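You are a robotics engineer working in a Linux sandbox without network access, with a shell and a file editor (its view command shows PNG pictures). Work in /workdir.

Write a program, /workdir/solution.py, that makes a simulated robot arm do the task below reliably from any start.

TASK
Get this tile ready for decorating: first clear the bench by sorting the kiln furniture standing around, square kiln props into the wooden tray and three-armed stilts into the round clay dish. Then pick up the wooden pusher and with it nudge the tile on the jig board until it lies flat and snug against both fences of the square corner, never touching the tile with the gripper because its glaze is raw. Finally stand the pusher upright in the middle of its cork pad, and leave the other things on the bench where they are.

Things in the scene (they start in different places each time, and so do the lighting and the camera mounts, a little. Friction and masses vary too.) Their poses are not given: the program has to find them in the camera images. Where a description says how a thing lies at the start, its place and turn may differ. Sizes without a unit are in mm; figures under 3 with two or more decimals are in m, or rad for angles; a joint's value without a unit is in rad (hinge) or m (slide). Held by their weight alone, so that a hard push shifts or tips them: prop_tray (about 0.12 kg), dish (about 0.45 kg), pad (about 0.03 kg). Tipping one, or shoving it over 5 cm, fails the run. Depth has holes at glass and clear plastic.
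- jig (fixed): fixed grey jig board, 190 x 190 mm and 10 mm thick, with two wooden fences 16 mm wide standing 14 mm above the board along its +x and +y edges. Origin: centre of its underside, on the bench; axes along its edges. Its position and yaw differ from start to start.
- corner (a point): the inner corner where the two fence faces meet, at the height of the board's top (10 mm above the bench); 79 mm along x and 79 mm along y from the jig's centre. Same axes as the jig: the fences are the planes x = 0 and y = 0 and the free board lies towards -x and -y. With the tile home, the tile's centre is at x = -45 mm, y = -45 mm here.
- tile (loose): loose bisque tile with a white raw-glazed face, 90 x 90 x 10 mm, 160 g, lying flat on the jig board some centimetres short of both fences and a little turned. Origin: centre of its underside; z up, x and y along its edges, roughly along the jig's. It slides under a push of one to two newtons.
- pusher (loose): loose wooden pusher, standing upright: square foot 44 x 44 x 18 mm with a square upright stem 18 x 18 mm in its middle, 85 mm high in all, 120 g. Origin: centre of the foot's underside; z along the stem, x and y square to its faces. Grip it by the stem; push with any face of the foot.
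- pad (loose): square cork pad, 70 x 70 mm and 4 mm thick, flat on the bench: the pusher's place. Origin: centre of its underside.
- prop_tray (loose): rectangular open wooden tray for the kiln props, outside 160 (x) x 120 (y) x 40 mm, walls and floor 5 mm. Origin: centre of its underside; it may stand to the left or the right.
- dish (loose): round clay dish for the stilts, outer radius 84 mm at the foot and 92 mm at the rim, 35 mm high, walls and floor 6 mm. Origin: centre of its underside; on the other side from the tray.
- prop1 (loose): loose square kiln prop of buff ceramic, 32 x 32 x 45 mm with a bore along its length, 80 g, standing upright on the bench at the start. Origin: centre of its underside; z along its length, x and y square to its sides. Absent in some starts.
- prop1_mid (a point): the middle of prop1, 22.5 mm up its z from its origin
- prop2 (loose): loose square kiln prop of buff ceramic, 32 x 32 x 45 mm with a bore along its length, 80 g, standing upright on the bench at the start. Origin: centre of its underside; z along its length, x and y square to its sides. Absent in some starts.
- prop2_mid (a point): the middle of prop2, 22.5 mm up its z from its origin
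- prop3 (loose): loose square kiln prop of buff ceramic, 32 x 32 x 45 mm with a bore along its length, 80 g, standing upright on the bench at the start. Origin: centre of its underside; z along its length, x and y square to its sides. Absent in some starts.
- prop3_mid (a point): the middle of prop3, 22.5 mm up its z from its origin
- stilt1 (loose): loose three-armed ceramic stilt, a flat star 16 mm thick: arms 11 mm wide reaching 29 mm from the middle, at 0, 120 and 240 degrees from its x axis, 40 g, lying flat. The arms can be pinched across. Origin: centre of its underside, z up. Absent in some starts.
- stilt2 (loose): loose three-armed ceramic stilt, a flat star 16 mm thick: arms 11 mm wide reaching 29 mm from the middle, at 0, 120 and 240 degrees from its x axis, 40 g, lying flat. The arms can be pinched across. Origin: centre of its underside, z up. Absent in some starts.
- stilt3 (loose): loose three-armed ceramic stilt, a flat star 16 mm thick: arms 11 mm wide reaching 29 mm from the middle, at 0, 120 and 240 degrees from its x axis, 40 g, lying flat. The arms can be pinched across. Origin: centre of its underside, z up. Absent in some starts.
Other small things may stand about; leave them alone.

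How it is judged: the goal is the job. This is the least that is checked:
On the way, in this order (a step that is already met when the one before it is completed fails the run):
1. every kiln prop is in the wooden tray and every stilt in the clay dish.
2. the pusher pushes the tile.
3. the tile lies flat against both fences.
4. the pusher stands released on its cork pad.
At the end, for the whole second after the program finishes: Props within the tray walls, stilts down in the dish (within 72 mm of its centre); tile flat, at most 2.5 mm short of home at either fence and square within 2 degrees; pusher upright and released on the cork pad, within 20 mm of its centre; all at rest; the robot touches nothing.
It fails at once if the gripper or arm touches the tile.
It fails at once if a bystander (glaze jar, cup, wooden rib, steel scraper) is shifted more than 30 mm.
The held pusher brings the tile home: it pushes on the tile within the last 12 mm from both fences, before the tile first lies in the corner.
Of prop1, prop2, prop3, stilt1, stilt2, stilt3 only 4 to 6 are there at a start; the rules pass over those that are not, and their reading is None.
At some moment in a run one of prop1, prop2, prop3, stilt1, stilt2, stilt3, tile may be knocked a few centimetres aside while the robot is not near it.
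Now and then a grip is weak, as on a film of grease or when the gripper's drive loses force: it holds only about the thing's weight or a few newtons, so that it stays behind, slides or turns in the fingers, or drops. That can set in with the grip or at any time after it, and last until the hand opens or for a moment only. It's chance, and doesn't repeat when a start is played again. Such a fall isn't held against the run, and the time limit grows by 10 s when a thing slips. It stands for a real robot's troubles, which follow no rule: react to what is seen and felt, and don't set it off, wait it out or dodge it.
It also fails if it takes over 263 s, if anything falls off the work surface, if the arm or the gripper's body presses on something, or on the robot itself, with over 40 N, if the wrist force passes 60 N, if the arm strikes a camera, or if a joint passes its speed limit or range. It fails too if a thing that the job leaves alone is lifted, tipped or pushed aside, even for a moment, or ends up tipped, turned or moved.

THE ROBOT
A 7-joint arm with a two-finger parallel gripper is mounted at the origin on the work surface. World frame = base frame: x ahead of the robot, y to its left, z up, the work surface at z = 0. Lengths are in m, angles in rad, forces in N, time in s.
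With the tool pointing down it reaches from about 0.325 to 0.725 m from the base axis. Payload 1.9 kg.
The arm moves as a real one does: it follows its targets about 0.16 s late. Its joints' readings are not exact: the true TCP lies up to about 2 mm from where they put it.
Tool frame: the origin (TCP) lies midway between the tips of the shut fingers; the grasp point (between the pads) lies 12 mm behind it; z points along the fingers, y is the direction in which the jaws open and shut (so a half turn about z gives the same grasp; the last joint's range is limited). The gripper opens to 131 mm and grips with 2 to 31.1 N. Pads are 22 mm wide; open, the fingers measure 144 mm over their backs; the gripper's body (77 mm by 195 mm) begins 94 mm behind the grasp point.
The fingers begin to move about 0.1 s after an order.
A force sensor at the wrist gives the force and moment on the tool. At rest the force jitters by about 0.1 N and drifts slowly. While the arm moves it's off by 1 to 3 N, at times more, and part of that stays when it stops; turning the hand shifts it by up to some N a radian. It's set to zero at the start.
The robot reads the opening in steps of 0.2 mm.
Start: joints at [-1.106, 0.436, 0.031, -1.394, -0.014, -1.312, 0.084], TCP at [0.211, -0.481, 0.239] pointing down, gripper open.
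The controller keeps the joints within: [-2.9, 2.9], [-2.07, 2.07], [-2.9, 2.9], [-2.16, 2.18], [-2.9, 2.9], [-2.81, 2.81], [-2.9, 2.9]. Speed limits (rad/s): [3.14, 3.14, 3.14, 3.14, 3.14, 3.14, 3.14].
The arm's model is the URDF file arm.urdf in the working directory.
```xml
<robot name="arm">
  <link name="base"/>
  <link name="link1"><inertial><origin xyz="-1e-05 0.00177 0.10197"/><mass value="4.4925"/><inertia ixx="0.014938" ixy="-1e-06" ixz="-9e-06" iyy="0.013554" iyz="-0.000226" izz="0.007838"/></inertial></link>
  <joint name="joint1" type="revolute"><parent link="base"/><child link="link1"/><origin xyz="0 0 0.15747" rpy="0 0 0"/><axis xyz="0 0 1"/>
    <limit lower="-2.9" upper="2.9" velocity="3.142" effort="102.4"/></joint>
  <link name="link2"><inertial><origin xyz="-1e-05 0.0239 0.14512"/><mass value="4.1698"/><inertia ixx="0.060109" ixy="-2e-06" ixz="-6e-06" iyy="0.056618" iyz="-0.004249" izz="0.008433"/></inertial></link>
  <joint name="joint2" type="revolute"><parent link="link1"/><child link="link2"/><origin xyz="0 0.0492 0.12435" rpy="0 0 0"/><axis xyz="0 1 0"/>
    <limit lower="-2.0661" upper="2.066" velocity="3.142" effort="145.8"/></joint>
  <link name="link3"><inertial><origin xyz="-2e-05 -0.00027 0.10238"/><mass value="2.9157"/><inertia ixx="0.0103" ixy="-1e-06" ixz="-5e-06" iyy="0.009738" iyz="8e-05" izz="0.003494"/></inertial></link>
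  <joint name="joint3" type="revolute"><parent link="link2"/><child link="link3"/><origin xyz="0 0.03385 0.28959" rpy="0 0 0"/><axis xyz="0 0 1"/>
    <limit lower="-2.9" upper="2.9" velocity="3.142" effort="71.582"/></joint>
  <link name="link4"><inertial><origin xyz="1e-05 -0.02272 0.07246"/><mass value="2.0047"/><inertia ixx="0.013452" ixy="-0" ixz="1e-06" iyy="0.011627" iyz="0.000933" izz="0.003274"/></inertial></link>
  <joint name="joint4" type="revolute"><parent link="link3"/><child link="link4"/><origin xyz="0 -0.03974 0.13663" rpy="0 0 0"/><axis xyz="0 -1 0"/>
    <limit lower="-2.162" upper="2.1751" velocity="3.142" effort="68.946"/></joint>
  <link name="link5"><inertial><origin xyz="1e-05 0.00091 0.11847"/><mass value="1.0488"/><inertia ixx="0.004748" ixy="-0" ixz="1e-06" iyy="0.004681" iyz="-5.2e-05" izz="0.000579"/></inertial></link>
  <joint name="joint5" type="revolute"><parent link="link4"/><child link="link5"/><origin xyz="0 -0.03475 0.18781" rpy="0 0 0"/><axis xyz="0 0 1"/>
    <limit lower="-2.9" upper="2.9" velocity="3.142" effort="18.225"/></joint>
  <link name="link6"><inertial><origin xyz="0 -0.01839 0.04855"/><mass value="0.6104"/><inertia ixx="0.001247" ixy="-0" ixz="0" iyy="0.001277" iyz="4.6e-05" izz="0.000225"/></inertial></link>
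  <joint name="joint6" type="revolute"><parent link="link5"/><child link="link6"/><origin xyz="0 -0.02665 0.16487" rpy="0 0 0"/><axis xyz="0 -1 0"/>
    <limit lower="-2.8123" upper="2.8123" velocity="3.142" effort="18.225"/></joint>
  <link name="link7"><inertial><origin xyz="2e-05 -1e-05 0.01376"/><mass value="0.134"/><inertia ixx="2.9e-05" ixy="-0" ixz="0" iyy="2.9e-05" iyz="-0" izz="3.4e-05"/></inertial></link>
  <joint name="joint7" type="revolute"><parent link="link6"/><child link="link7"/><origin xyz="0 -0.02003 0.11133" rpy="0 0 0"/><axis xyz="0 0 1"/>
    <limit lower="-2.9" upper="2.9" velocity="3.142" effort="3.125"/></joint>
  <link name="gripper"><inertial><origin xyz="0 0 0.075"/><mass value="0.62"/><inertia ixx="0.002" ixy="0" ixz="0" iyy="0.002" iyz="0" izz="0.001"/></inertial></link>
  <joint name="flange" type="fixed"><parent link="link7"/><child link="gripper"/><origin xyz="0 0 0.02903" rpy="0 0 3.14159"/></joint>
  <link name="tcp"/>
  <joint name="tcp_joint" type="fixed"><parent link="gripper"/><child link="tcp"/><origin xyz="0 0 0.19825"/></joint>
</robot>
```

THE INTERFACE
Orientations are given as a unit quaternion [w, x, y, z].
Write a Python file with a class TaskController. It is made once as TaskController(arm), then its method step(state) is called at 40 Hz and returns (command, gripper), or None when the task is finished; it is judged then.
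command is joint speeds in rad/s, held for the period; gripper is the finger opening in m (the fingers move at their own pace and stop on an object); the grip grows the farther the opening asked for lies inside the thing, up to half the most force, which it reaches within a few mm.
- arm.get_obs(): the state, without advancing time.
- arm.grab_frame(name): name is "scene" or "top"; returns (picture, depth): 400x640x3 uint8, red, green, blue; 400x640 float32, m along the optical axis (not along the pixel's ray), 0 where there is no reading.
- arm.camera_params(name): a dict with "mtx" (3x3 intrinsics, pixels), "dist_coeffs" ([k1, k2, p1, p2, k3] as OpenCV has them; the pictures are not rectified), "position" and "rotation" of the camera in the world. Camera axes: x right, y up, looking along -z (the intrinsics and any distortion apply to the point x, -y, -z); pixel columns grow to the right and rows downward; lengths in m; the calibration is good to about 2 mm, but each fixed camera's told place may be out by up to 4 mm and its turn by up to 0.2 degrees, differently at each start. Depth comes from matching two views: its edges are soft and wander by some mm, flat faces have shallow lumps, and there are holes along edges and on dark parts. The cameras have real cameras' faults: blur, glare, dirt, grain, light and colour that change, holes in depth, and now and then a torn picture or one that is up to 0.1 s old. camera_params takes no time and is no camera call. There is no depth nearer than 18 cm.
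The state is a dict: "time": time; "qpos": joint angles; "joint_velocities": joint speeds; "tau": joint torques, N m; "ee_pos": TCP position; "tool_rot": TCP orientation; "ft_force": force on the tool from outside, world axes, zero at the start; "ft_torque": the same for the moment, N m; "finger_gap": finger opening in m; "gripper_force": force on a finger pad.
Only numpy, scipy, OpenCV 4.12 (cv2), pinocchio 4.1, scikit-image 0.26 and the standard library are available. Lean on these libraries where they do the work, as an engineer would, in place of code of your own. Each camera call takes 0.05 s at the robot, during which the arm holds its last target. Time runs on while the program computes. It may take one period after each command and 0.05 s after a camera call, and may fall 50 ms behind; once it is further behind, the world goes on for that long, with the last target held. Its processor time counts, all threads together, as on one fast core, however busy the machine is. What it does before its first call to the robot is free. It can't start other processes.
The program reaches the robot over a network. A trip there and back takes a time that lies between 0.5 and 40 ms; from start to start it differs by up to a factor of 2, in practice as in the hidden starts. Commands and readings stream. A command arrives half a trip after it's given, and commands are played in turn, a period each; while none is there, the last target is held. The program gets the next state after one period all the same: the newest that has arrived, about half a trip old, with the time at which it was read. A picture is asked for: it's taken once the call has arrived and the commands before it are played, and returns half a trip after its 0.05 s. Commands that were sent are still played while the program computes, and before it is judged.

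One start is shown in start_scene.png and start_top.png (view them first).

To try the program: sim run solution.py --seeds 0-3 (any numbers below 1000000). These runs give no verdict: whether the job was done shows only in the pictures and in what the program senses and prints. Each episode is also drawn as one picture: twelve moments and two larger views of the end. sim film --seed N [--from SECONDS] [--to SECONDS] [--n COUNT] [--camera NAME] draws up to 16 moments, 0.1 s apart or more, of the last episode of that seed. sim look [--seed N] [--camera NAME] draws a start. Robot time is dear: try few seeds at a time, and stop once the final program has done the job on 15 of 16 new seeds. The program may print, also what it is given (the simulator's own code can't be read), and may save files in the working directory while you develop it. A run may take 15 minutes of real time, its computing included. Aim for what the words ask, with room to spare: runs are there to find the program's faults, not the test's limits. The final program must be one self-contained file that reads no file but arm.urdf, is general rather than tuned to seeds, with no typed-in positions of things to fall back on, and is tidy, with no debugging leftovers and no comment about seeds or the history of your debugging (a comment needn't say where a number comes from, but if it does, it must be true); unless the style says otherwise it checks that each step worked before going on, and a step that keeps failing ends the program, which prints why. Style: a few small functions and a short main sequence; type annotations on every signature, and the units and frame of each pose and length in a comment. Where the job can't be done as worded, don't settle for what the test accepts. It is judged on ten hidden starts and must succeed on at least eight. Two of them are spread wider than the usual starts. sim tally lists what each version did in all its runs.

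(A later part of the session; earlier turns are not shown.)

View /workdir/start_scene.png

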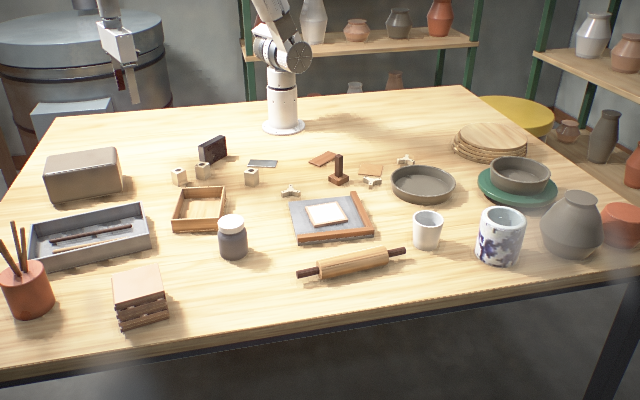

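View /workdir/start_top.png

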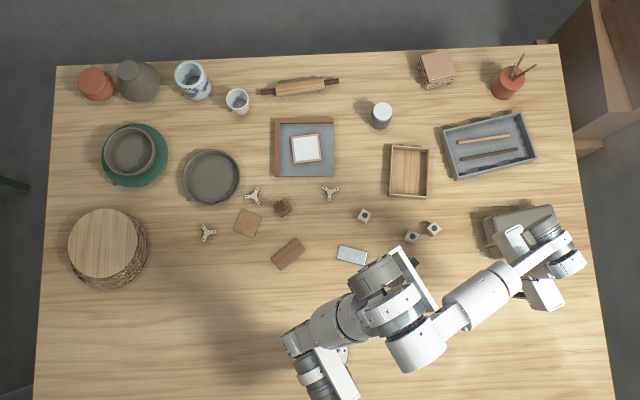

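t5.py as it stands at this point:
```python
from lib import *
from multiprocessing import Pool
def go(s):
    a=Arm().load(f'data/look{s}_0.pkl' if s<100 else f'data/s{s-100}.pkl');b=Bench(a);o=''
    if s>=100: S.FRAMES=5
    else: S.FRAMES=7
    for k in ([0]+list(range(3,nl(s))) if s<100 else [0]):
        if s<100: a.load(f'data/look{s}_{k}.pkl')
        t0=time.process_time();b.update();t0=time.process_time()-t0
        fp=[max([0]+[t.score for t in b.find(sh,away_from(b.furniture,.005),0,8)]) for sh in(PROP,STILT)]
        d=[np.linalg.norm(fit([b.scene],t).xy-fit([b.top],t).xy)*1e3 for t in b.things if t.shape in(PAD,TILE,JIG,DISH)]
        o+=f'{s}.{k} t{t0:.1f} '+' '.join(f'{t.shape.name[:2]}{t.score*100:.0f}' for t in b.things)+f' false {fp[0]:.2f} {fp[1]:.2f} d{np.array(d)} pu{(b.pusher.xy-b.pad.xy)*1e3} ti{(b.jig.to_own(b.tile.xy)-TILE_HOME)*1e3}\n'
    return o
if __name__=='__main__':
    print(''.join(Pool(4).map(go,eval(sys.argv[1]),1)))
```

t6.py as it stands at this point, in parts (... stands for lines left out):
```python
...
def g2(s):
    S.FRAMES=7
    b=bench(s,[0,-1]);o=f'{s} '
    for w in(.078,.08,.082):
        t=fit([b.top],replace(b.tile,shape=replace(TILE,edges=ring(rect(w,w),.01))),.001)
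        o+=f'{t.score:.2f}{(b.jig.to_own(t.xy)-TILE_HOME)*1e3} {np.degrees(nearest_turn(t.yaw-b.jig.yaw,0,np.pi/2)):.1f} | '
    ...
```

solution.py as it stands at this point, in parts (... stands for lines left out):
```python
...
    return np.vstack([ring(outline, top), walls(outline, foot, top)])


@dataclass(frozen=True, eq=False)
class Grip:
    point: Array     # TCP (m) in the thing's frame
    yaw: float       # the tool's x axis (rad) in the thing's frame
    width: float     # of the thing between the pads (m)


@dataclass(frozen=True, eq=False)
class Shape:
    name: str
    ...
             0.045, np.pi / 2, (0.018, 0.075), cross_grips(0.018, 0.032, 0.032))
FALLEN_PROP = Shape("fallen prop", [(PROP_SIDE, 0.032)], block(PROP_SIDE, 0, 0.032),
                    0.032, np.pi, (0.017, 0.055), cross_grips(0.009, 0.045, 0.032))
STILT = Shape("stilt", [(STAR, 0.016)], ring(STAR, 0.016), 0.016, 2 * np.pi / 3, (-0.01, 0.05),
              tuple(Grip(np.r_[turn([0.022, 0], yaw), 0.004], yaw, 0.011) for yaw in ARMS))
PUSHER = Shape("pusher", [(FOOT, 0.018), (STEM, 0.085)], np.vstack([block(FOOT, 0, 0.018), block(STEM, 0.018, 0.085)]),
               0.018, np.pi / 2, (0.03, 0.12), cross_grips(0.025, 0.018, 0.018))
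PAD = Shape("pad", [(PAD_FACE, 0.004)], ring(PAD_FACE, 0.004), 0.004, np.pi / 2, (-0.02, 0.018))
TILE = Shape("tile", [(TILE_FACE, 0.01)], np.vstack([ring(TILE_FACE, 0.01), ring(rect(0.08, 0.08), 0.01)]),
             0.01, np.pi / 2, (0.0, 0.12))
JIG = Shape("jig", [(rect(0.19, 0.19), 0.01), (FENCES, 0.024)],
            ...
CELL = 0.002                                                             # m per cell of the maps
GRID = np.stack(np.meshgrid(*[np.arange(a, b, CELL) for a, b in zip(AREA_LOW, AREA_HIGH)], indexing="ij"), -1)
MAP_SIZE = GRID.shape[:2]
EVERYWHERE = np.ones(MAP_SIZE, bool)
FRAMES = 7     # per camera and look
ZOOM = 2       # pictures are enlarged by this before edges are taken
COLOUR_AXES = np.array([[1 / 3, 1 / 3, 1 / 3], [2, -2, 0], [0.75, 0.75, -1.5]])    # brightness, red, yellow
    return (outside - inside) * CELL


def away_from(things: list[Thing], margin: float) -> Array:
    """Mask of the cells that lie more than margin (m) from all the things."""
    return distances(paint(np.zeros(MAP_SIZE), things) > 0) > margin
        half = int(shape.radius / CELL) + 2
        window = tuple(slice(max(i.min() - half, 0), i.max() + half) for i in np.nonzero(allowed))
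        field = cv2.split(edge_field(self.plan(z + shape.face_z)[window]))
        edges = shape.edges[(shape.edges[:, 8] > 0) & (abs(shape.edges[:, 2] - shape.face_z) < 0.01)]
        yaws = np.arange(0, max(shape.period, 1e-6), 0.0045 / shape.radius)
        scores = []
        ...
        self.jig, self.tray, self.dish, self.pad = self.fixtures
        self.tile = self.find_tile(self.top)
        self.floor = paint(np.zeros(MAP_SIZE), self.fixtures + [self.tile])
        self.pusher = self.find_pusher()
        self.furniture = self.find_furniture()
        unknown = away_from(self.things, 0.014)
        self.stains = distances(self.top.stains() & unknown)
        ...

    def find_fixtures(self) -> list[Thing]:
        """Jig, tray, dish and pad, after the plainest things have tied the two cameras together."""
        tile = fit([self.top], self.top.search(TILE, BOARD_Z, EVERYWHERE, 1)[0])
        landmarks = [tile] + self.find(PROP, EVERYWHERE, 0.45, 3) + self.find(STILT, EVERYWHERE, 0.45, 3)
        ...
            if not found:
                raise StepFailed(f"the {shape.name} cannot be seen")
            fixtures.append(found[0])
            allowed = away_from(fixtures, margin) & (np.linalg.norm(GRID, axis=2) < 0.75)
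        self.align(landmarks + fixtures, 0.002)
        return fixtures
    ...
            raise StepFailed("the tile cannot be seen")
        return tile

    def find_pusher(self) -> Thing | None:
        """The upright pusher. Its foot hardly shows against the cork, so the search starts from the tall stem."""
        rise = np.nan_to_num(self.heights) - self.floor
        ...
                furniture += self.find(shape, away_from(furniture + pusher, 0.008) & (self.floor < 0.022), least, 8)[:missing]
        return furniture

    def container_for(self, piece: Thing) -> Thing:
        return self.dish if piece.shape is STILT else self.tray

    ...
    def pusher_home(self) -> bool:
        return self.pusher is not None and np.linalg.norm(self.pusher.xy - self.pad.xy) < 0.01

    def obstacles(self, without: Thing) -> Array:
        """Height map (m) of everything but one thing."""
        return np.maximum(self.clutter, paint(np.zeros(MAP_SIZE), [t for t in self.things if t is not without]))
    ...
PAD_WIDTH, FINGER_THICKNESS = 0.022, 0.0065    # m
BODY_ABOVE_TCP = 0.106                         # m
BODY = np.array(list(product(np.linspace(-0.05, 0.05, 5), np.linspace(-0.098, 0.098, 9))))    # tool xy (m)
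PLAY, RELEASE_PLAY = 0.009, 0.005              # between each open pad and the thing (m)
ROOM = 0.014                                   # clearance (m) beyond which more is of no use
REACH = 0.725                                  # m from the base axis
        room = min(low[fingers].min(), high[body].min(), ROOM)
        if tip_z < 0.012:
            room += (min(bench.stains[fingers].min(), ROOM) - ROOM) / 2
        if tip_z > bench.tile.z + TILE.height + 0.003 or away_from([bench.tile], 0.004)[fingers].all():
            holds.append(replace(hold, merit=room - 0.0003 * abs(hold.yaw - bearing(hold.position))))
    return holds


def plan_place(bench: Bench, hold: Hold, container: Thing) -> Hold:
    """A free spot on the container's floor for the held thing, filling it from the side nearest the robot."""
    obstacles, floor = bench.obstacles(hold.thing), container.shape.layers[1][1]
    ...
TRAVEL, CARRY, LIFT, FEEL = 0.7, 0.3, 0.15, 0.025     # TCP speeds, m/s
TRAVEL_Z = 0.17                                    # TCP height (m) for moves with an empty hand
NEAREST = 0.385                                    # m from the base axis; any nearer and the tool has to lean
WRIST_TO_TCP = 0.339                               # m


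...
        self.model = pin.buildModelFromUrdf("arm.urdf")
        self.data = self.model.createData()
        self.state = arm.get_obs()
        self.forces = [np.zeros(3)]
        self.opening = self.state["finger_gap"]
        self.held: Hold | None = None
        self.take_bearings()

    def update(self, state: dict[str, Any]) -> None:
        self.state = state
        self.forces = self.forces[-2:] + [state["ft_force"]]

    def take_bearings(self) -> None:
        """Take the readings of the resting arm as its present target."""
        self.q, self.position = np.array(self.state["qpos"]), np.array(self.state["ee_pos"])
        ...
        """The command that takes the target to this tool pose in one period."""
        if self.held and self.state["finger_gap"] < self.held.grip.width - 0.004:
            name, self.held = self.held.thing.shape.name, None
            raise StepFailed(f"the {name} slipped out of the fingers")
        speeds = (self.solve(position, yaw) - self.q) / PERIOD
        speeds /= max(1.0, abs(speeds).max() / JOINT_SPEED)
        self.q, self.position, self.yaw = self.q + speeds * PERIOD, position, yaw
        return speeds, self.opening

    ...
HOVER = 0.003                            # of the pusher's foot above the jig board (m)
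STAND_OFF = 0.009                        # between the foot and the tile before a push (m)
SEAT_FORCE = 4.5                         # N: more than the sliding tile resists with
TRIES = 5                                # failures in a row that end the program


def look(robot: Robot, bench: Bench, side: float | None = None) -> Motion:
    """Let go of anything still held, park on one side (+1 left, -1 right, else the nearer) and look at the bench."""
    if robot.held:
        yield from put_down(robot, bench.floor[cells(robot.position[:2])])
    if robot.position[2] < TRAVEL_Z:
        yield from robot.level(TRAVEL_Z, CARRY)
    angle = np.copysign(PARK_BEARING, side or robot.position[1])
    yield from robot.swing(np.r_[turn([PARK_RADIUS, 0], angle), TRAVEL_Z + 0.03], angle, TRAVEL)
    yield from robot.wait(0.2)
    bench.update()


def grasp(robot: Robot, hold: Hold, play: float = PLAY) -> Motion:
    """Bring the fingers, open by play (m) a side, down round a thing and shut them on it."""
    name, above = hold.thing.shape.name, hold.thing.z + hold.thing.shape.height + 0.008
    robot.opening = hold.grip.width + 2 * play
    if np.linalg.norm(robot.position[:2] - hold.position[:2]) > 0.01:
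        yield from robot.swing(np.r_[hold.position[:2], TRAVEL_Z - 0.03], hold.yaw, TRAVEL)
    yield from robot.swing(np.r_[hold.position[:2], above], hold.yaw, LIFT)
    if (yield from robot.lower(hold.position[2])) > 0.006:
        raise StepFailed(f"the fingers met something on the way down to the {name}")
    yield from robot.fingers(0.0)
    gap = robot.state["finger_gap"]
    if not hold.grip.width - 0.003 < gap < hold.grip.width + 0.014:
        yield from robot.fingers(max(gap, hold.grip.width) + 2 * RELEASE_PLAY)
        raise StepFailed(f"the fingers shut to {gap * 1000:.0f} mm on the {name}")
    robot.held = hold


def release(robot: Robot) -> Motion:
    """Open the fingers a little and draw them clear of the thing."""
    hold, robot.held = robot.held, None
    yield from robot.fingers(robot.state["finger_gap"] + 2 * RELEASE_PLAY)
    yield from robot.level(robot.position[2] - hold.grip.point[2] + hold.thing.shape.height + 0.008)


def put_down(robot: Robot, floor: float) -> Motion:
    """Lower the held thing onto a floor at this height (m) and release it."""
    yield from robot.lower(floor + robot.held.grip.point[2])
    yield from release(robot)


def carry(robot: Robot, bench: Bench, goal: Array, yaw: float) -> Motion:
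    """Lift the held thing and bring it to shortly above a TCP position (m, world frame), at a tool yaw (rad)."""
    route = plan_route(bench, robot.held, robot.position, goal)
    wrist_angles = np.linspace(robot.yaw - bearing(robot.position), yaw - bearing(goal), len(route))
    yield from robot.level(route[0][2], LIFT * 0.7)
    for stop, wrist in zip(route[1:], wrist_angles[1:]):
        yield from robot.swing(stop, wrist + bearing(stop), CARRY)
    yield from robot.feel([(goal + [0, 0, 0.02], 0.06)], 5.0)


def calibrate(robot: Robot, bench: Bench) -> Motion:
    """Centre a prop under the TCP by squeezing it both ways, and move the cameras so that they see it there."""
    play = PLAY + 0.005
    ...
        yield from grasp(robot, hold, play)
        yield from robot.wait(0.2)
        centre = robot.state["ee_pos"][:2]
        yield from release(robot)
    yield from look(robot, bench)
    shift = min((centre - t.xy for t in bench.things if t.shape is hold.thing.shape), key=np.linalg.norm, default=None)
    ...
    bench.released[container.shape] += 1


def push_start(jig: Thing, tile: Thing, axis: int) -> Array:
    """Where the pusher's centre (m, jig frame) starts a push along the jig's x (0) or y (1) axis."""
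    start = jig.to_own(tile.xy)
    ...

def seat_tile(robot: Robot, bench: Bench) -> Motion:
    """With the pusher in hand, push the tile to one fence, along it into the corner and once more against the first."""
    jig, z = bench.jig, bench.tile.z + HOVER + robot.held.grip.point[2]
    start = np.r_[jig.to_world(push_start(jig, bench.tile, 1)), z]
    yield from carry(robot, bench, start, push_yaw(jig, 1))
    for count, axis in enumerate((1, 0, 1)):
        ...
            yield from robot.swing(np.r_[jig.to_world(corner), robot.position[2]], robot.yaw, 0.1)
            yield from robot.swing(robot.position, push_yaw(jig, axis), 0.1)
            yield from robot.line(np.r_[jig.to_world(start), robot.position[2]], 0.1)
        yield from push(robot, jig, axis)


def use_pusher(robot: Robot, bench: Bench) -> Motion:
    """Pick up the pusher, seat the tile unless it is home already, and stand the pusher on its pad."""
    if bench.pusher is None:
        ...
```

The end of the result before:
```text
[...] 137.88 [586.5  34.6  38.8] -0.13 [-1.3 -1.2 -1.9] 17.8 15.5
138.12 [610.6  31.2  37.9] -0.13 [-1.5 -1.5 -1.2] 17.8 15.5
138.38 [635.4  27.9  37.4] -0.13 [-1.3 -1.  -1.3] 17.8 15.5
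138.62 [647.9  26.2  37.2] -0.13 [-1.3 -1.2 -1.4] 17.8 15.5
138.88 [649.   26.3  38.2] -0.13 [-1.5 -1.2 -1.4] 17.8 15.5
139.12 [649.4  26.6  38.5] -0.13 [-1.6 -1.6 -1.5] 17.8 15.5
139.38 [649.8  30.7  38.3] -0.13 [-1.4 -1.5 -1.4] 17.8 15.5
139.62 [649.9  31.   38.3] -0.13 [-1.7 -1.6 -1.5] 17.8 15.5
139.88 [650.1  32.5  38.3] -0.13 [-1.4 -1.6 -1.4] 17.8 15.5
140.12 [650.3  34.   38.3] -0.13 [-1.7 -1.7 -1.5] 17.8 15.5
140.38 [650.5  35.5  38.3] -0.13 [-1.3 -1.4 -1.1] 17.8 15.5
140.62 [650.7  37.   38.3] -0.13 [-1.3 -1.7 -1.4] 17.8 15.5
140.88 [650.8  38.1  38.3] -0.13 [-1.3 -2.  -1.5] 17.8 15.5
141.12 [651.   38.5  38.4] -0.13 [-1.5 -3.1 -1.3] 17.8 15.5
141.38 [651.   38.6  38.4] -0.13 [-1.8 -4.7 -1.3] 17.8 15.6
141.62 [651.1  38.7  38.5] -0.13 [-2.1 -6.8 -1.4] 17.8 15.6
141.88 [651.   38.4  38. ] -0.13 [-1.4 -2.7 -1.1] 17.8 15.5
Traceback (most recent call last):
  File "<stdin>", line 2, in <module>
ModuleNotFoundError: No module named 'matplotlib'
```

```bash
cd /workdir; python - <<'E'
s=open('solution.py').read()
def rep(a,b):
    global s
    assert s.count(a)==1,(s.count(a),a)
    s=s.replace(a,b)
def between(a,b,new):
    global s
    i=s.index(a); j=s.index(b,i); s=s[:i]+new+s[j:]
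rep('''@dataclass(frozen=True, eq=False)
class Grip:''','''def pitched(edges: Array, angle: float) -> Array:
    """Edges turned by an angle (rad) about the y axis."""
    return Rotation.from_euler("y", angle).apply(edges.reshape(-1, 3)).reshape(-1, 9)


@dataclass(frozen=True, eq=False)
class Grip:''')
rep('''STILT = Shape("stilt", [(STAR, 0.016)], ring(STAR, 0.016), 0.016, 2 * np.pi / 3, (-0.01, 0.05),
''','''STILT = Shape("stilt", [(STAR, 0.016)],
              np.vstack([ring(STAR, 0.016)] + [ring(circle(0.003, 4) + turn([0.0235, 0], yaw), 0.016) for yaw in ARMS]),
              0.016, 2 * np.pi / 3, (-0.01, 0.05),
''')
rep('''PAD = Shape("pad", [(PAD_FACE, 0.004)], ring(PAD_FACE, 0.004),''','''# Toppled, it rests on the stem's tip and on an edge of the foot: the origin lies on that edge, x along the stem.
FALLEN_PUSHER = Shape("fallen pusher", [(np.array([[-18, -22], [8, -22], [72, -9], [72, 9], [8, 22], [-18, 22]]) / 1000, 0.046)],
                      pitched(np.vstack([block(rect(0.018, 0.044) - [0.009, 0], 0, 0.044),
                                         block(rect(0.067, 0.018) + [0.0335, 0], 0.013, 0.031)]), np.arctan(13 / 67)),
                      0.032, 2 * np.pi, (0.015, 0.06), (Grip(np.array([0.064, 0, 0.004]), 0.0, 0.018),))
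PAD = Shape("pad", [(PAD_FACE, 0.004)], np.vstack([ring(PAD_FACE, 0.004), walls(PAD_FACE, 0)]),''')
rep("ring(rect(0.08, 0.08), 0.01)","ring(rect(0.077, 0.077), 0.01)")
rep("shape.face_z) < 0.01)","shape.face_z) < 0.02)")
rep('''        self.pusher = self.find_pusher()
''','''        self.rise = np.nan_to_num(self.heights) - cv2.dilate(self.floor, np.ones((7, 7)))
        self.pusher = self.find_pusher()
''')
between("    def find_pusher(","    def container_for",'''    def lumps(self, taller: float, lower: float, area: float) -> list[Array]:
        """Masks of the patches that rise above one height (m) but stay below another and within an area (m²)."""
        labels, _ = ndimage.label(self.rise > taller)
        sizes = np.bincount(labels.ravel()) * CELL ** 2
        patches = [labels == k for k in np.nonzero((sizes > 0.008 ** 2) & (sizes < area))[0]]
        return [patch for patch in patches if self.rise[patch].max() < lower and (patch & IN_REACH).any()]

    def find_pusher(self) -> Thing | None:
        """The pusher, upright or fallen. Its foot hardly shows against the cork, so the search starts from the stem."""
        stems = sorted(self.lumps(0.03, 0.11, 0.05 ** 2), key=lambda patch: -self.rise[patch].max())[:4]
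        spots = [self.settle(Thing(PUSHER, GRID[patch][self.rise[patch].argmax()], 0.0)) for patch in stems]
        matches = [fit(self.views, fit(self.views, replace(spot, yaw=yaw), 0.004), 0.0015)
                   for spot in spots for yaw in (0, np.pi / 6, np.pi / 3)] + self.find(PUSHER, IN_REACH, 0, 3)
        if all(t.score < 0.42 for t in matches):
            matches += self.find(FALLEN_PUSHER, union(self.lumps(0.02, 0.06, 0.06 ** 2)), 0.35, 5)
        return max((t for t in matches if t.score > 0.3), key=lambda t: t.score, default=None)

    def find_furniture(self) -> list[Thing]:
        """All props and stilts. Pieces seen before and now missing are looked for as fallen or askew."""
        pusher = [self.pusher] if self.pusher else []
        free = away_from(pusher, 0.0) & IN_REACH
        furniture = self.find(PROP, free, 0.45, 6) + self.find(STILT, free, 0.39, 6)
        for container, shape in ((self.tray, FALLEN_PROP), (self.dish, STILT)):
            seen = sum(self.container_for(t) is container for t in furniture)
            self.expected[container.shape] = max(self.expected[container.shape], seen)
            if missing := self.expected[container.shape] - seen:
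                where = union(self.lumps(shape.height / 2, 0.05, 0.06 ** 2)) & away_from(furniture + pusher, 0.008)
                furniture += self.find(shape, where, 0.3, 8)[:missing]
        return furniture

''')
rep('''EVERYWHERE = np.ones(MAP_SIZE, bool)
''','''IN_REACH = abs(np.linalg.norm(GRID, axis=2) - 0.53) < 0.23
''')
s=s.replace("EVERYWHERE","IN_REACH").replace("& (np.linalg.norm(GRID, axis=2) < 0.75)","& IN_REACH")
rep('''def away_from(''','''def union(masks: list[Array]) -> Array:
    """Mask of the cells that are in any of the masks."""
    return np.any([np.zeros(MAP_SIZE, bool), *masks], 0)


def away_from(''')
between("    def lost(","    def obstacles",'''    def unaccounted(self) -> int:
        """How many pieces are out of sight without having been let go of in their container."""
        count = 0
        for container in (self.tray, self.dish):
            seen, outside = (sum(self.container_for(t) is container for t in ts) for ts in (self.furniture, self.unsorted()))
            count += max(self.expected[container.shape] - max(seen, outside + self.released[container.shape]), 0)
        return count

    def tile_home(self) -> bool:
        """Whether the tile was felt to meet both fences and is still seen there."""
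        offset, skew = self.jig.to_own(self.tile.xy) - TILE_HOME, nearest_turn(self.tile.yaw - self.jig.yaw, 0, np.pi / 2)
        return self.seated and offset.min() > -0.0025 and abs(skew) < np.radians(2)

    def pusher_home(self) -> bool:
        return bool(self.pusher and self.pusher.shape is PUSHER and np.linalg.norm(self.pusher.xy - self.pad.xy) < 0.012)

''')
rep("away_from([bench.tile], 0.004)","away_from([bench.tile], 0.006)")
rep('''def plan_place(''','''def choose(holds: list[Hold], failures: int) -> Hold:
    """The best hold, tall things first; after repeated failures, each of the roomy ones in turn."""
    if not holds:
        raise StepFailed("it is out of sight, or too near the tile to be gripped")
    enough = min(max(h.merit for h in holds), 0.003)
    roomy = sorted((h for h in holds if h.merit >= enough), key=lambda h: -h.merit - 0.03 * h.thing.shape.height)
    return roomy[max(failures - 1, 0) % len(roomy)]


def plan_place(''')
rep('''            raise StepFailed(f"the {name} slipped out of the fingers")
''','''            raise StepFailed(f"the {name} slipped out of the fingers")
        if self.held and self.held.thing.shape is PUSHER and max(self.squeezes) < FIRM_GRIP:
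            raise StepFailed("the grip on the pusher went weak")    # dragged on, it would topple
''')
rep('''        self.forces = [np.zeros(3)]
''','''        self.forces, self.squeezes = [np.zeros(3)], [0.0]    # latest readings (N) of the wrist and of a pad
''')
rep('''+ [state["ft_force"]]
''','''+ [state["ft_force"]]
        self.squeezes = self.squeezes[-2:] + [state["gripper_force"]]
''')
rep('''WRIST_TO_TCP = ''','''FIRM_GRIP = 7.0                                    # N on a pad
WRIST_TO_TCP = ''')
between("def look(","def carry(",'''def look(robot: Robot, bench: Bench, side: float | None = None) -> Motion:
    """Park on one side (+1 left, -1 right, else the nearer one) and look at the bench."""
    if robot.position[2] < TRAVEL_Z:
        yield from robot.level(TRAVEL_Z, CARRY)
    angle = np.copysign(PARK_BEARING, side or robot.position[1])
    yield from robot.swing(np.r_[turn([PARK_RADIUS, 0], angle), TRAVEL_Z + 0.03], angle, TRAVEL)
    yield from robot.wait(0.2)
    bench.update()


def grasp(robot: Robot, hold: Hold, play: float = PLAY) -> Motion:
    """Bring the fingers, open by play (m) a side, down round a thing and shut them on it."""
    name, above = hold.thing.shape.name, hold.thing.z + hold.thing.shape.height + 0.008
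    robot.opening = hold.grip.width + 2 * play
    if np.linalg.norm(robot.position[:2] - hold.position[:2]) > 0.01:
        yield from robot.swing(np.r_[hold.position[:2], TRAVEL_Z - 0.03], hold.yaw, TRAVEL)
    yield from robot.swing(np.r_[hold.position[:2], above], hold.yaw, LIFT)
    if (yield from robot.lower(hold.position[2])) > 0.006:
        raise StepFailed(f"the fingers met something on the way down to the {name}")
    yield from robot.fingers(0.0)
    gap, squeeze = robot.state["finger_gap"], max(robot.squeezes)
    if not hold.grip.width - 0.003 < gap < hold.grip.width + 0.014 or squeeze < FIRM_GRIP:
        raise StepFailed(f"the fingers shut to {gap * 1000:.0f} mm with {squeeze:.0f} N on the {name}")
    robot.held = hold


def release(robot: Robot, rise: float) -> Motion:
    """Open the fingers a little and raise them by this much (m)."""
    robot.held = None
    yield from robot.fingers(robot.state["finger_gap"] + 2 * RELEASE_PLAY)
    yield from robot.level(robot.position[2] + rise)


def put_down(robot: Robot, floor: float) -> Motion:
    """Lower the held thing onto a floor at this height (m) and release it."""
    hold, robot.held = robot.held, None
    yield from robot.lower(floor + hold.grip.point[2])
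    yield from release(robot, hold.thing.shape.height - hold.grip.point[2] + 0.008)


def let_go(robot: Robot, bench: Bench) -> Motion:
    """After a failure: empty the hand where it is."""
    if robot.held:
        yield from put_down(robot, bench.floor[cells(robot.position[:2])])
    elif robot.opening == 0:
        yield from release(robot, 0.0)


''')
rep('''        yield from release(robot)
    yield from look''','''        yield from put_down(robot, hold.thing.z)
    yield from look''') if 0 else None
between("def calibrate(","def push_start",'''def calibrate(robot: Robot, bench: Bench, failures: int) -> Motion:
    """Centre a prop under the TCP by squeezing it both ways, then move the cameras so that they see it there."""
    pairs = [plan_holds(bench, t, WIDE_PLAY) for t in bench.things if t.shape in (PROP, PUSHER)]
    pairs = sorted((pair for pair in pairs if len(pair) == 2), key=lambda pair: 0.005 * abs(pair[0].position[1])
                   - min(h.merit for h in pair) + 0.005 * (pair[0].thing.shape is PUSHER))
    if not pairs:
        raise StepFailed("no prop can be seen")
    for hold in pairs[failures // 2 % len(pairs)]:
        yield from grasp(robot, hold, WIDE_PLAY)
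        centre = robot.state["ee_pos"][:2]
        yield from release(robot, hold.thing.shape.height - hold.grip.point[2] + 0.008)
    yield from look(robot, bench)
    shift = min((centre - t.xy for t in bench.things if t.shape is hold.thing.shape), key=np.linalg.norm, default=None)
    if shift is None or np.linalg.norm(shift) > 0.015:
        raise StepFailed(f"the {hold.thing.shape.name} is not where the fingers left it")
    bench.correct(shift)


def stow(robot: Robot, bench: Bench, failures: int) -> Motion:
    """Put the piece that is easiest to get at into its container."""
    hold = choose([h for piece in bench.unsorted() for h in plan_holds(bench, piece)], failures)
    container = bench.container_for(hold.thing)
    place = plan_place(bench, hold, container)
    yield from grasp(robot, hold)
    yield from carry(robot, bench, place.position, place.yaw)
    yield from put_down(robot, place.thing.z)
    bench.released[container.shape] += 1


def stand_up(robot: Robot, hold: Hold) -> Motion:
    """Lift the fallen pusher loosely by the stem's tip, so that the foot swings under it, and set it down."""
    yield from grasp(robot, hold)
    robot.held = None
    yield from robot.fingers(robot.state["finger_gap"] - LOOSE_GRIP)
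    yield from robot.level(hold.thing.z + PUSHER.height + 0.01, 0.05)
    yield from robot.wait(0.5)
    yield from robot.lower(hold.thing.z + PUSHER.height - 0.018)
    yield from robot.fingers(PUSHER.radius * 2)


''')
rep("PLAY, RELEASE_PLAY = 0.009, 0.005              #","PLAY, WIDE_PLAY, RELEASE_PLAY = 0.009, 0.014, 0.005    #")
rep("TRIES = 5 ","LOOSE_GRIP = 0.0002                      # m asked for inside the stem, so that it can swivel\nTRIES = 5 ")
rep('''        yield from push(robot, jig, axis)
''','''        yield from push(robot, jig, axis)
    bench.seated = True
''')
rep('''    jig, z = bench.jig, bench.tile.z + HOVER + robot.held.grip.point[2]
''','''    bench.seated = False
    jig, z = bench.jig, BOARD_Z + HOVER + robot.held.grip.point[2]
''')
between("def use_pusher(","class TaskController",'''def rest_pusher(robot: Robot, bench: Bench) -> Motion:
    """Stand the held pusher in the middle of its pad."""
    goal = np.r_[bench.pad.xy, PAD.height + robot.held.grip.point[2]]
    yield from carry(robot, bench, goal, nearest_turn(bench.pad.yaw, (robot.yaw + bearing(goal)) / 2, np.pi / 2))
    yield from put_down(robot, PAD.height)


def use_pusher(robot: Robot, bench: Bench, failures: int) -> Motion:
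    """Pick up the pusher, seat the tile unless it is home already, and stand the pusher on its pad."""
    hold = choose(plan_holds(bench, bench.pusher, WIDE_PLAY) if bench.pusher else [], failures)
    if hold.thing.shape is FALLEN_PUSHER:
        yield from stand_up(robot, hold)
        return
    yield from grasp(robot, hold, WIDE_PLAY)
    try:
        if not bench.tile_home():
            yield from seat_tile(robot, bench)
    except StepFailed:
        if robot.held:
            yield from rest_pusher(robot, bench)
        raise
    yield from rest_pusher(robot, bench)


def work_left(bench: Bench) -> dict[Step, int]:
    """The steps in their order, each with how much it has left to do."""
    fallen = bool(bench.pusher and bench.pusher.shape is FALLEN_PUSHER)
    return {calibrate: int(not bench.calibrated),
            stow: len(bench.unsorted()) + bench.unaccounted(),
            use_pusher: (not bench.tile_home()) + (not bench.pusher_home()) + fallen}


def prepare_tile(robot: Robot, bench: Bench) -> Motion:
    """The whole job: do the first step that has work left, look whether it worked, and go on."""
    yield from look(robot, bench)
    robot.take_bearings()
    failures = 0
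    while todo := [(step, left) for step, left in work_left(bench).items() if left]:
        step, before = todo[0]
        try:
            yield from step(robot, bench, failures)
            yield from look(robot, bench)
            if work_left(bench)[step] >= before:
                raise StepFailed("the cameras show no progress")
            failures = 0
        except StepFailed as failure:
            failures += 1
            if failures == TRIES:
                raise StepFailed(f"{step.__name__} failed {TRIES} times in a row, lastly because {failure}") from failure
            print(f"{robot.state['time']:.0f} s: {step.__name__} did not work: {failure}")
            yield from let_go(robot, bench)
            # From the other side the arm casts other shadows.
            yield from look(robot, bench, -np.sign(robot.position[1]) if failures > 1 else None)
    print("Done: furniture sorted, tile in the corner, pusher on its pad.")


''')
rep('''def look(robot''','''Step = Callable[[Robot, Bench, int], Motion]    # the int counts the failures just before


def look(robot''')
s=s.replace("end the program\n\n\nStep =","end the program\nStep =")
open('solution.py','w').write(s)
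E
sed -i 's/for w in(.078,.08,.082)/for w in(.074,.076,.078)/' t6.py; OMP_NUM_THREADS=1 python t6.py | tail -6; OMP_NUM_THREADS=1 python t5.py "[*range(2,8),*range(100,124)]" > o5.txt; grep -E "^(1..\.0|.\.(0|8|10)) " o5.txt
```

```text
2 0.57[0.2 1.2] 0.5 | 0.65[0.4 1.2] 0.2 | 0.67[0.6 1.6] 0.1 | 0.72 [-0.5  0.2]
3 0.55[-0.   1.7] 0.6 | 0.66[-0.   1.7] 0.1 | 0.70[0.8 1.6] 0.6 | 0.69 [-0.3  0.2]
4 0.66[0.5 1.1] -0.0 | 0.74[0.5 1.1] 0.3 | 0.75[0.8 1.4] -0.0 | 0.72 [-0.3  0.3]
5 0.59[0.9 1. ] 0.4 | 0.70[0.7 1. ] 0.2 | 0.73[1.  1.2] 0.2 | 0.67 [0.3 0.7]
6 0.61[ 3.  -0.1] 0.1 | 0.71[ 0.3 -0.1] -0.4 | 0.73[ 0.7 -0.1] -0.2 | 0.71 [0. 0.]
7 0.56[-0.5  1.7] 0.3 | 0.64[-0.4  1.7] 0.5 | 0.66[0.2 2.1] 0.3 | 0.67 [-0.3  0. ]
2.0 t6.3 ji77 tr51 di56 pa72 ti73 pr62 pr62 pr59 st65 st64 st58 pu46 false 0.29 0.28 d[0.7 2.4 0.5 0.7] pu[-122.3  167.3] ti[-36.1 -32.5]
2.8 t1.1 ji76 tr49 di58 pa72 ti70 pr63 pr59 pr57 st69 st69 st68 pu46 false 0.33 0.29 d[0.3 0.  0.5 0.5] pu[-122.3  167.1] ti[-69.3  -8.1]
2.10 t1.2 ji74 tr49 di58 pa58 ti68 pr62 pr59 pr57 st69 st69 st67 pu47 false 0.34 0.30 d[2.  0.3 4.1 1.9] pu[-0.2 -1.4] ti[-0.4  0. ]
3.0 t6.1 ji77 tr56 di55 pa74 ti71 pr64 pr60 pr60 st64 st63 pu50 false 0.30 0.29 d[0.7 2.4 0.9 0.9] pu[ 94.  197.1] ti[-48.7 -39.9]
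3.8 t1.1 ji73 tr58 di57 pa64 ti68 pr63 pr62 pr59 st67 st67 pu46 false 0.31 0.29 d[0.5 1.1 4.  2. ] pu[ 0.1 -2.3] ti[-0.7  0.9]
3.10 t1.2 ji73 tr58 di57 pa64 ti67 pr63 pr62 pr59 st67 st67 pu46 false 0.31 0.28 d[0.7 1.1 4.  2. ] pu[-0.4 -2.3] ti[-0.8  0.9]
4.0 t6.2 ji74 tr57 di60 pa75 ti73 pr58 st59 st55 st47 pu49 false 0.27 0.31 d[0.7 1.7 2.2 0.7] pu[-103.3 -537.9] ti[-36.2 -41.5]
4.8 t1.0 ji72 tr54 di62 pa65 ti69 pr68 st69 st66 st65 pu46 false 0.28 0.29 d[1.3 0.3 2.4 2.8] pu[ 3.4 -2.7] ti[-0.2  0.4]
4.10 t1.1 ji72 tr54 di62 pa65 ti69 pr68 st70 st66 st65 pu46 false 0.28 0.28 d[1.3 0.3 2.4 2.8] pu[ 3.1 -2.7] ti[-0.2  0.4]
5.0 t6.1 ji77 tr56 di57 pa63 ti73 pr60 pr58 st65 st63 st61 pu55 false 0.33 0.27 d[0.5 3.3 1.7 0.5] pu[ -57.3 -283.8] ti[-50.2 -41.2]
5.8 t1.1 ji73 tr56 di57 pa51 ti72 pr66 pr62 st74 st72 st66 pu43 false 0.34 0.26 d[1.4 0.7 0.7 2.5] pu[ 2.8 -1.4] ti[0.3 0.3]
6.0 t6.9 ji75 tr51 di54 pa49 ti72 pr64 pr61 st67 st64 st59 pu50 false 0.30 0.27 d[0.5 0.7 2.3 0.3] pu[ -6.9 363. ] ti[-25.9 -35.8]
6.8 t1.0 ji76 tr56 di52 pa49 ti73 pr64 pr63 st67 st64 st60 pu52 false 0.27 0.28 d[0.3 0.3 3.  0.7] pu[ -7.1 364.8] ti[-26.2 -35.8]
6.10 t2.2 ji72 tr50 di55 pa40 ti70 pr62 pr61 st68 st61 st60 pu38 false 0.28 0.29 d[0.9 0.3 2.  1.7] pu[ 1.5 -0.4] ti[ 0.  -0.6]
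7.0 t6.6 ji75 tr58 di62 pa71 ti73 pr60 pr58 st64 st54 pu48 false 0.28 0.27 d[1.1 0.7 2.  0.3] pu[   7.8 -554. ] ti[-44.  -28.9]
7.8 t1.1 ji71 tr58 di64 pa61 ti62 pr62 pr60 st73 st66 pu44 false 0.35 0.28 d[1.2 1.  2.7 2. ] pu[ 1.1 -2.4] ti[-1.4  0.8]
7.10 t1.1 ji71 tr58 di64 pa62 ti63 pr62 pr60 st73 st66 pu46 false 0.35 0.27 d[1.2 1.  3.1 2. ] pu[-13.2   0.7] ti[-1.4  0.8]
100.0 t6.8 ji75 tr57 di55 pa76 ti74 pr60 pr57 st64 st61 pu60 false 0.33 0.27 d[1.  2.8 0.7 1.1] pu[ 68. 467.] ti[-30.6 -28.1]
101.0 t6.7 ji75 tr51 di60 pa68 ti75 pr65 pr60 pr58 st65 st62 st61 pu50 false 0.29 0.28 d[1.  0.7 2.2 0.7] pu[-83.1 347.8] ti[-43.2 -39.8]
102.0 t6.4 ji77 tr50 di56 pa72 ti73 pr62 pr62 pr60 st64 st64 st58 pu45 false 0.33 0.27 d[0.7 2.7 0.7 0.7] pu[-122.4  167.6] ti[-36.1 -32.5]
103.0 t6.4 ji77 tr56 di55 pa75 ti71 pr64 pr60 pr60 st64 st63 pu50 false 0.38 0.28 d[0.7 2.7 0.7 0.9] pu[ 93.8 197.1] ti[-48.7 -39.9]
104.0 t6.2 ji73 tr57 di59 pa75 ti73 pr57 st59 st55 st48 pu49 false 0.28 0.31 d[0.  2.  2.2 0.7] pu[-103.3 -537.7] ti[-36.  -41.1]
105.0 t6.3 ji77 tr55 di57 pa62 ti74 pr60 pr58 st65 st63 st62 pu56 false 0.34 0.28 d[0.5 2.9 1.7 0.5] pu[ -57.7 -283.3] ti[-50.2 -41.5]
106.0 t6.4 ji76 tr48 di54 pa47 ti72 pr64 pr60 st67 st63 st60 pu49 false 0.28 0.28 d[0.3 0.7 2.4 0.7] pu[ -8.  364.7] ti[-25.9 -35.8]
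107.0 t6.4 ji74 tr58 di62 pa71 ti73 pr60 pr58 st64 st54 pu48 false 0.34 0.27 d[1.1 0.7 2.  0.3] pu[   7.8 -554. ] ti[-44.  -28.9]
108.0 t6.3 ji76 tr53 di59 pa70 ti75 pr67 pr63 st67 st66 st65 pu51 false 0.31 0.28 d[0.3 0.5 1.7 0. ] pu[-196.7  146.4] ti[-29.4 -40.9]
109.0 t6.4 ji76 tr54 di51 pa61 ti72 pr66 pr57 pr54 st61 st61 st58 pu52 false 0.30 0.26 d[0.5 0.3 2.1 1.1] pu[ -20.6 -460. ] ti[-32.4 -28.2]
110.0 t6.7 ji77 tr52 di56 pa59 ti75 pr66 pr63 pr60 st64 st64 st62 pu53 false 0.31 0.29 d[1.2 0.3 2.7 0.7] pu[  11.7 -182. ] ti[-38.2 -47.5]
111.0 t6.5 ji75 tr58 di58 pa66 ti73 pr64 pr61 pr60 st62 st61 st59 pu53 false 0.30 0.26 d[0.3 0.7 1.5 0.7] pu[  -2.7 -195.9] ti[-47.7 -28.6]
112.0 t6.4 ji80 tr58 di53 pa69 ti72 pr66 pr63 st65 st62 pu53 false 0.30 0.27 d[0.9 2.6 0.7 1. ] pu[-55.3 131.8] ti[-42.2 -45.8]
113.0 t6.5 ji78 tr55 di60 pa59 ti74 pr70 pr65 pr64 st67 st66 st66 pu48 false 0.28 0.25 d[0.5 0.7 2.4 0.3] pu[-112.7 -371.4] ti[-49.5 -27.1]
114.0 t6.5 ji76 tr56 di60 pa57 ti73 pr64 pr62 pr61 st68 st67 st65 pu47 false 0.29 0.29 d[0.7 0.3 2.1 0.3] pu[-95.6  97.9] ti[-35.3 -36.8]
115.0 t6.4 ji77 tr51 di61 pa73 ti74 pr66 pr65 pr63 st68 st68 st66 pu53 false 0.28 0.31 d[0.3 0.7 0.9 0.3] pu[ 88.1 469.4] ti[-37.3 -47. ]
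116.0 t6.3 ji78 tr54 di61 pa70 ti73 pr65 pr65 pr59 st66 st65 st62 pu47 false 0.25 0.28 d[0.5 0.3 1.7 0.7] pu[112.3 188.3] ti[-36.1 -50.3]
117.0 t6.3 ji77 tr54 di54 pa68 ti75 pr68 pr63 pr62 st68 st65 st65 pu48 false 0.29 0.30 d[1.4 1.1 1.4 0.7] pu[-134.3  498.4] ti[-45.8 -41. ]
118.0 t6.3 ji75 tr55 di58 pa64 ti72 pr66 pr64 pr61 st59 pu51 false 0.32 0.31 d[0.7 1.1 3.3 0. ] pu[-155.7  426. ] ti[-26.1 -36.8]
119.0 t6.3 ji77 tr61 di53 pa77 ti74 pr57 pr57 pr53 st61 pu49 false 0.30 0.28 d[0.7 2.2 1.8 1.4] pu[ 41.1 120.6] ti[-43.3 -32.7]
120.0 t6.3 ji77 tr53 di55 pa56 ti75 pr65 pr61 pr58 st64 st64 st62 pu54 false 0.34 0.27 d[0.3 0.7 1.1 0.3] pu[-94.6 562.4] ti[-41.2 -49.3]
121.0 t6.3 ji77 tr54 di60 pa67 ti72 pr63 pr61 pr53 st64 st63 st61 pu44 false 0.31 0.28 d[1.1 1.1 0.9 1.4] pu[-89.3 261.8] ti[-35.2 -26.4]
122.0 t6.1 ji78 tr48 di54 pa69 ti72 pr59 pr56 st64 st63 pu52 false 0.26 0.25 d[0.3 1.2 1.4 0.3] pu[ -8.3 668.7] ti[-40.  -26.1]
123.0 t6.3 ji77 tr60 di59 pa70 ti73 pr68 pr62 pr58 st66 st61 st60 pu44 false 0.30 0.27 d[0.9 0.9 1.2 0.3] pu[ 42.9 225.3] ti[-35.  -29.8]
```

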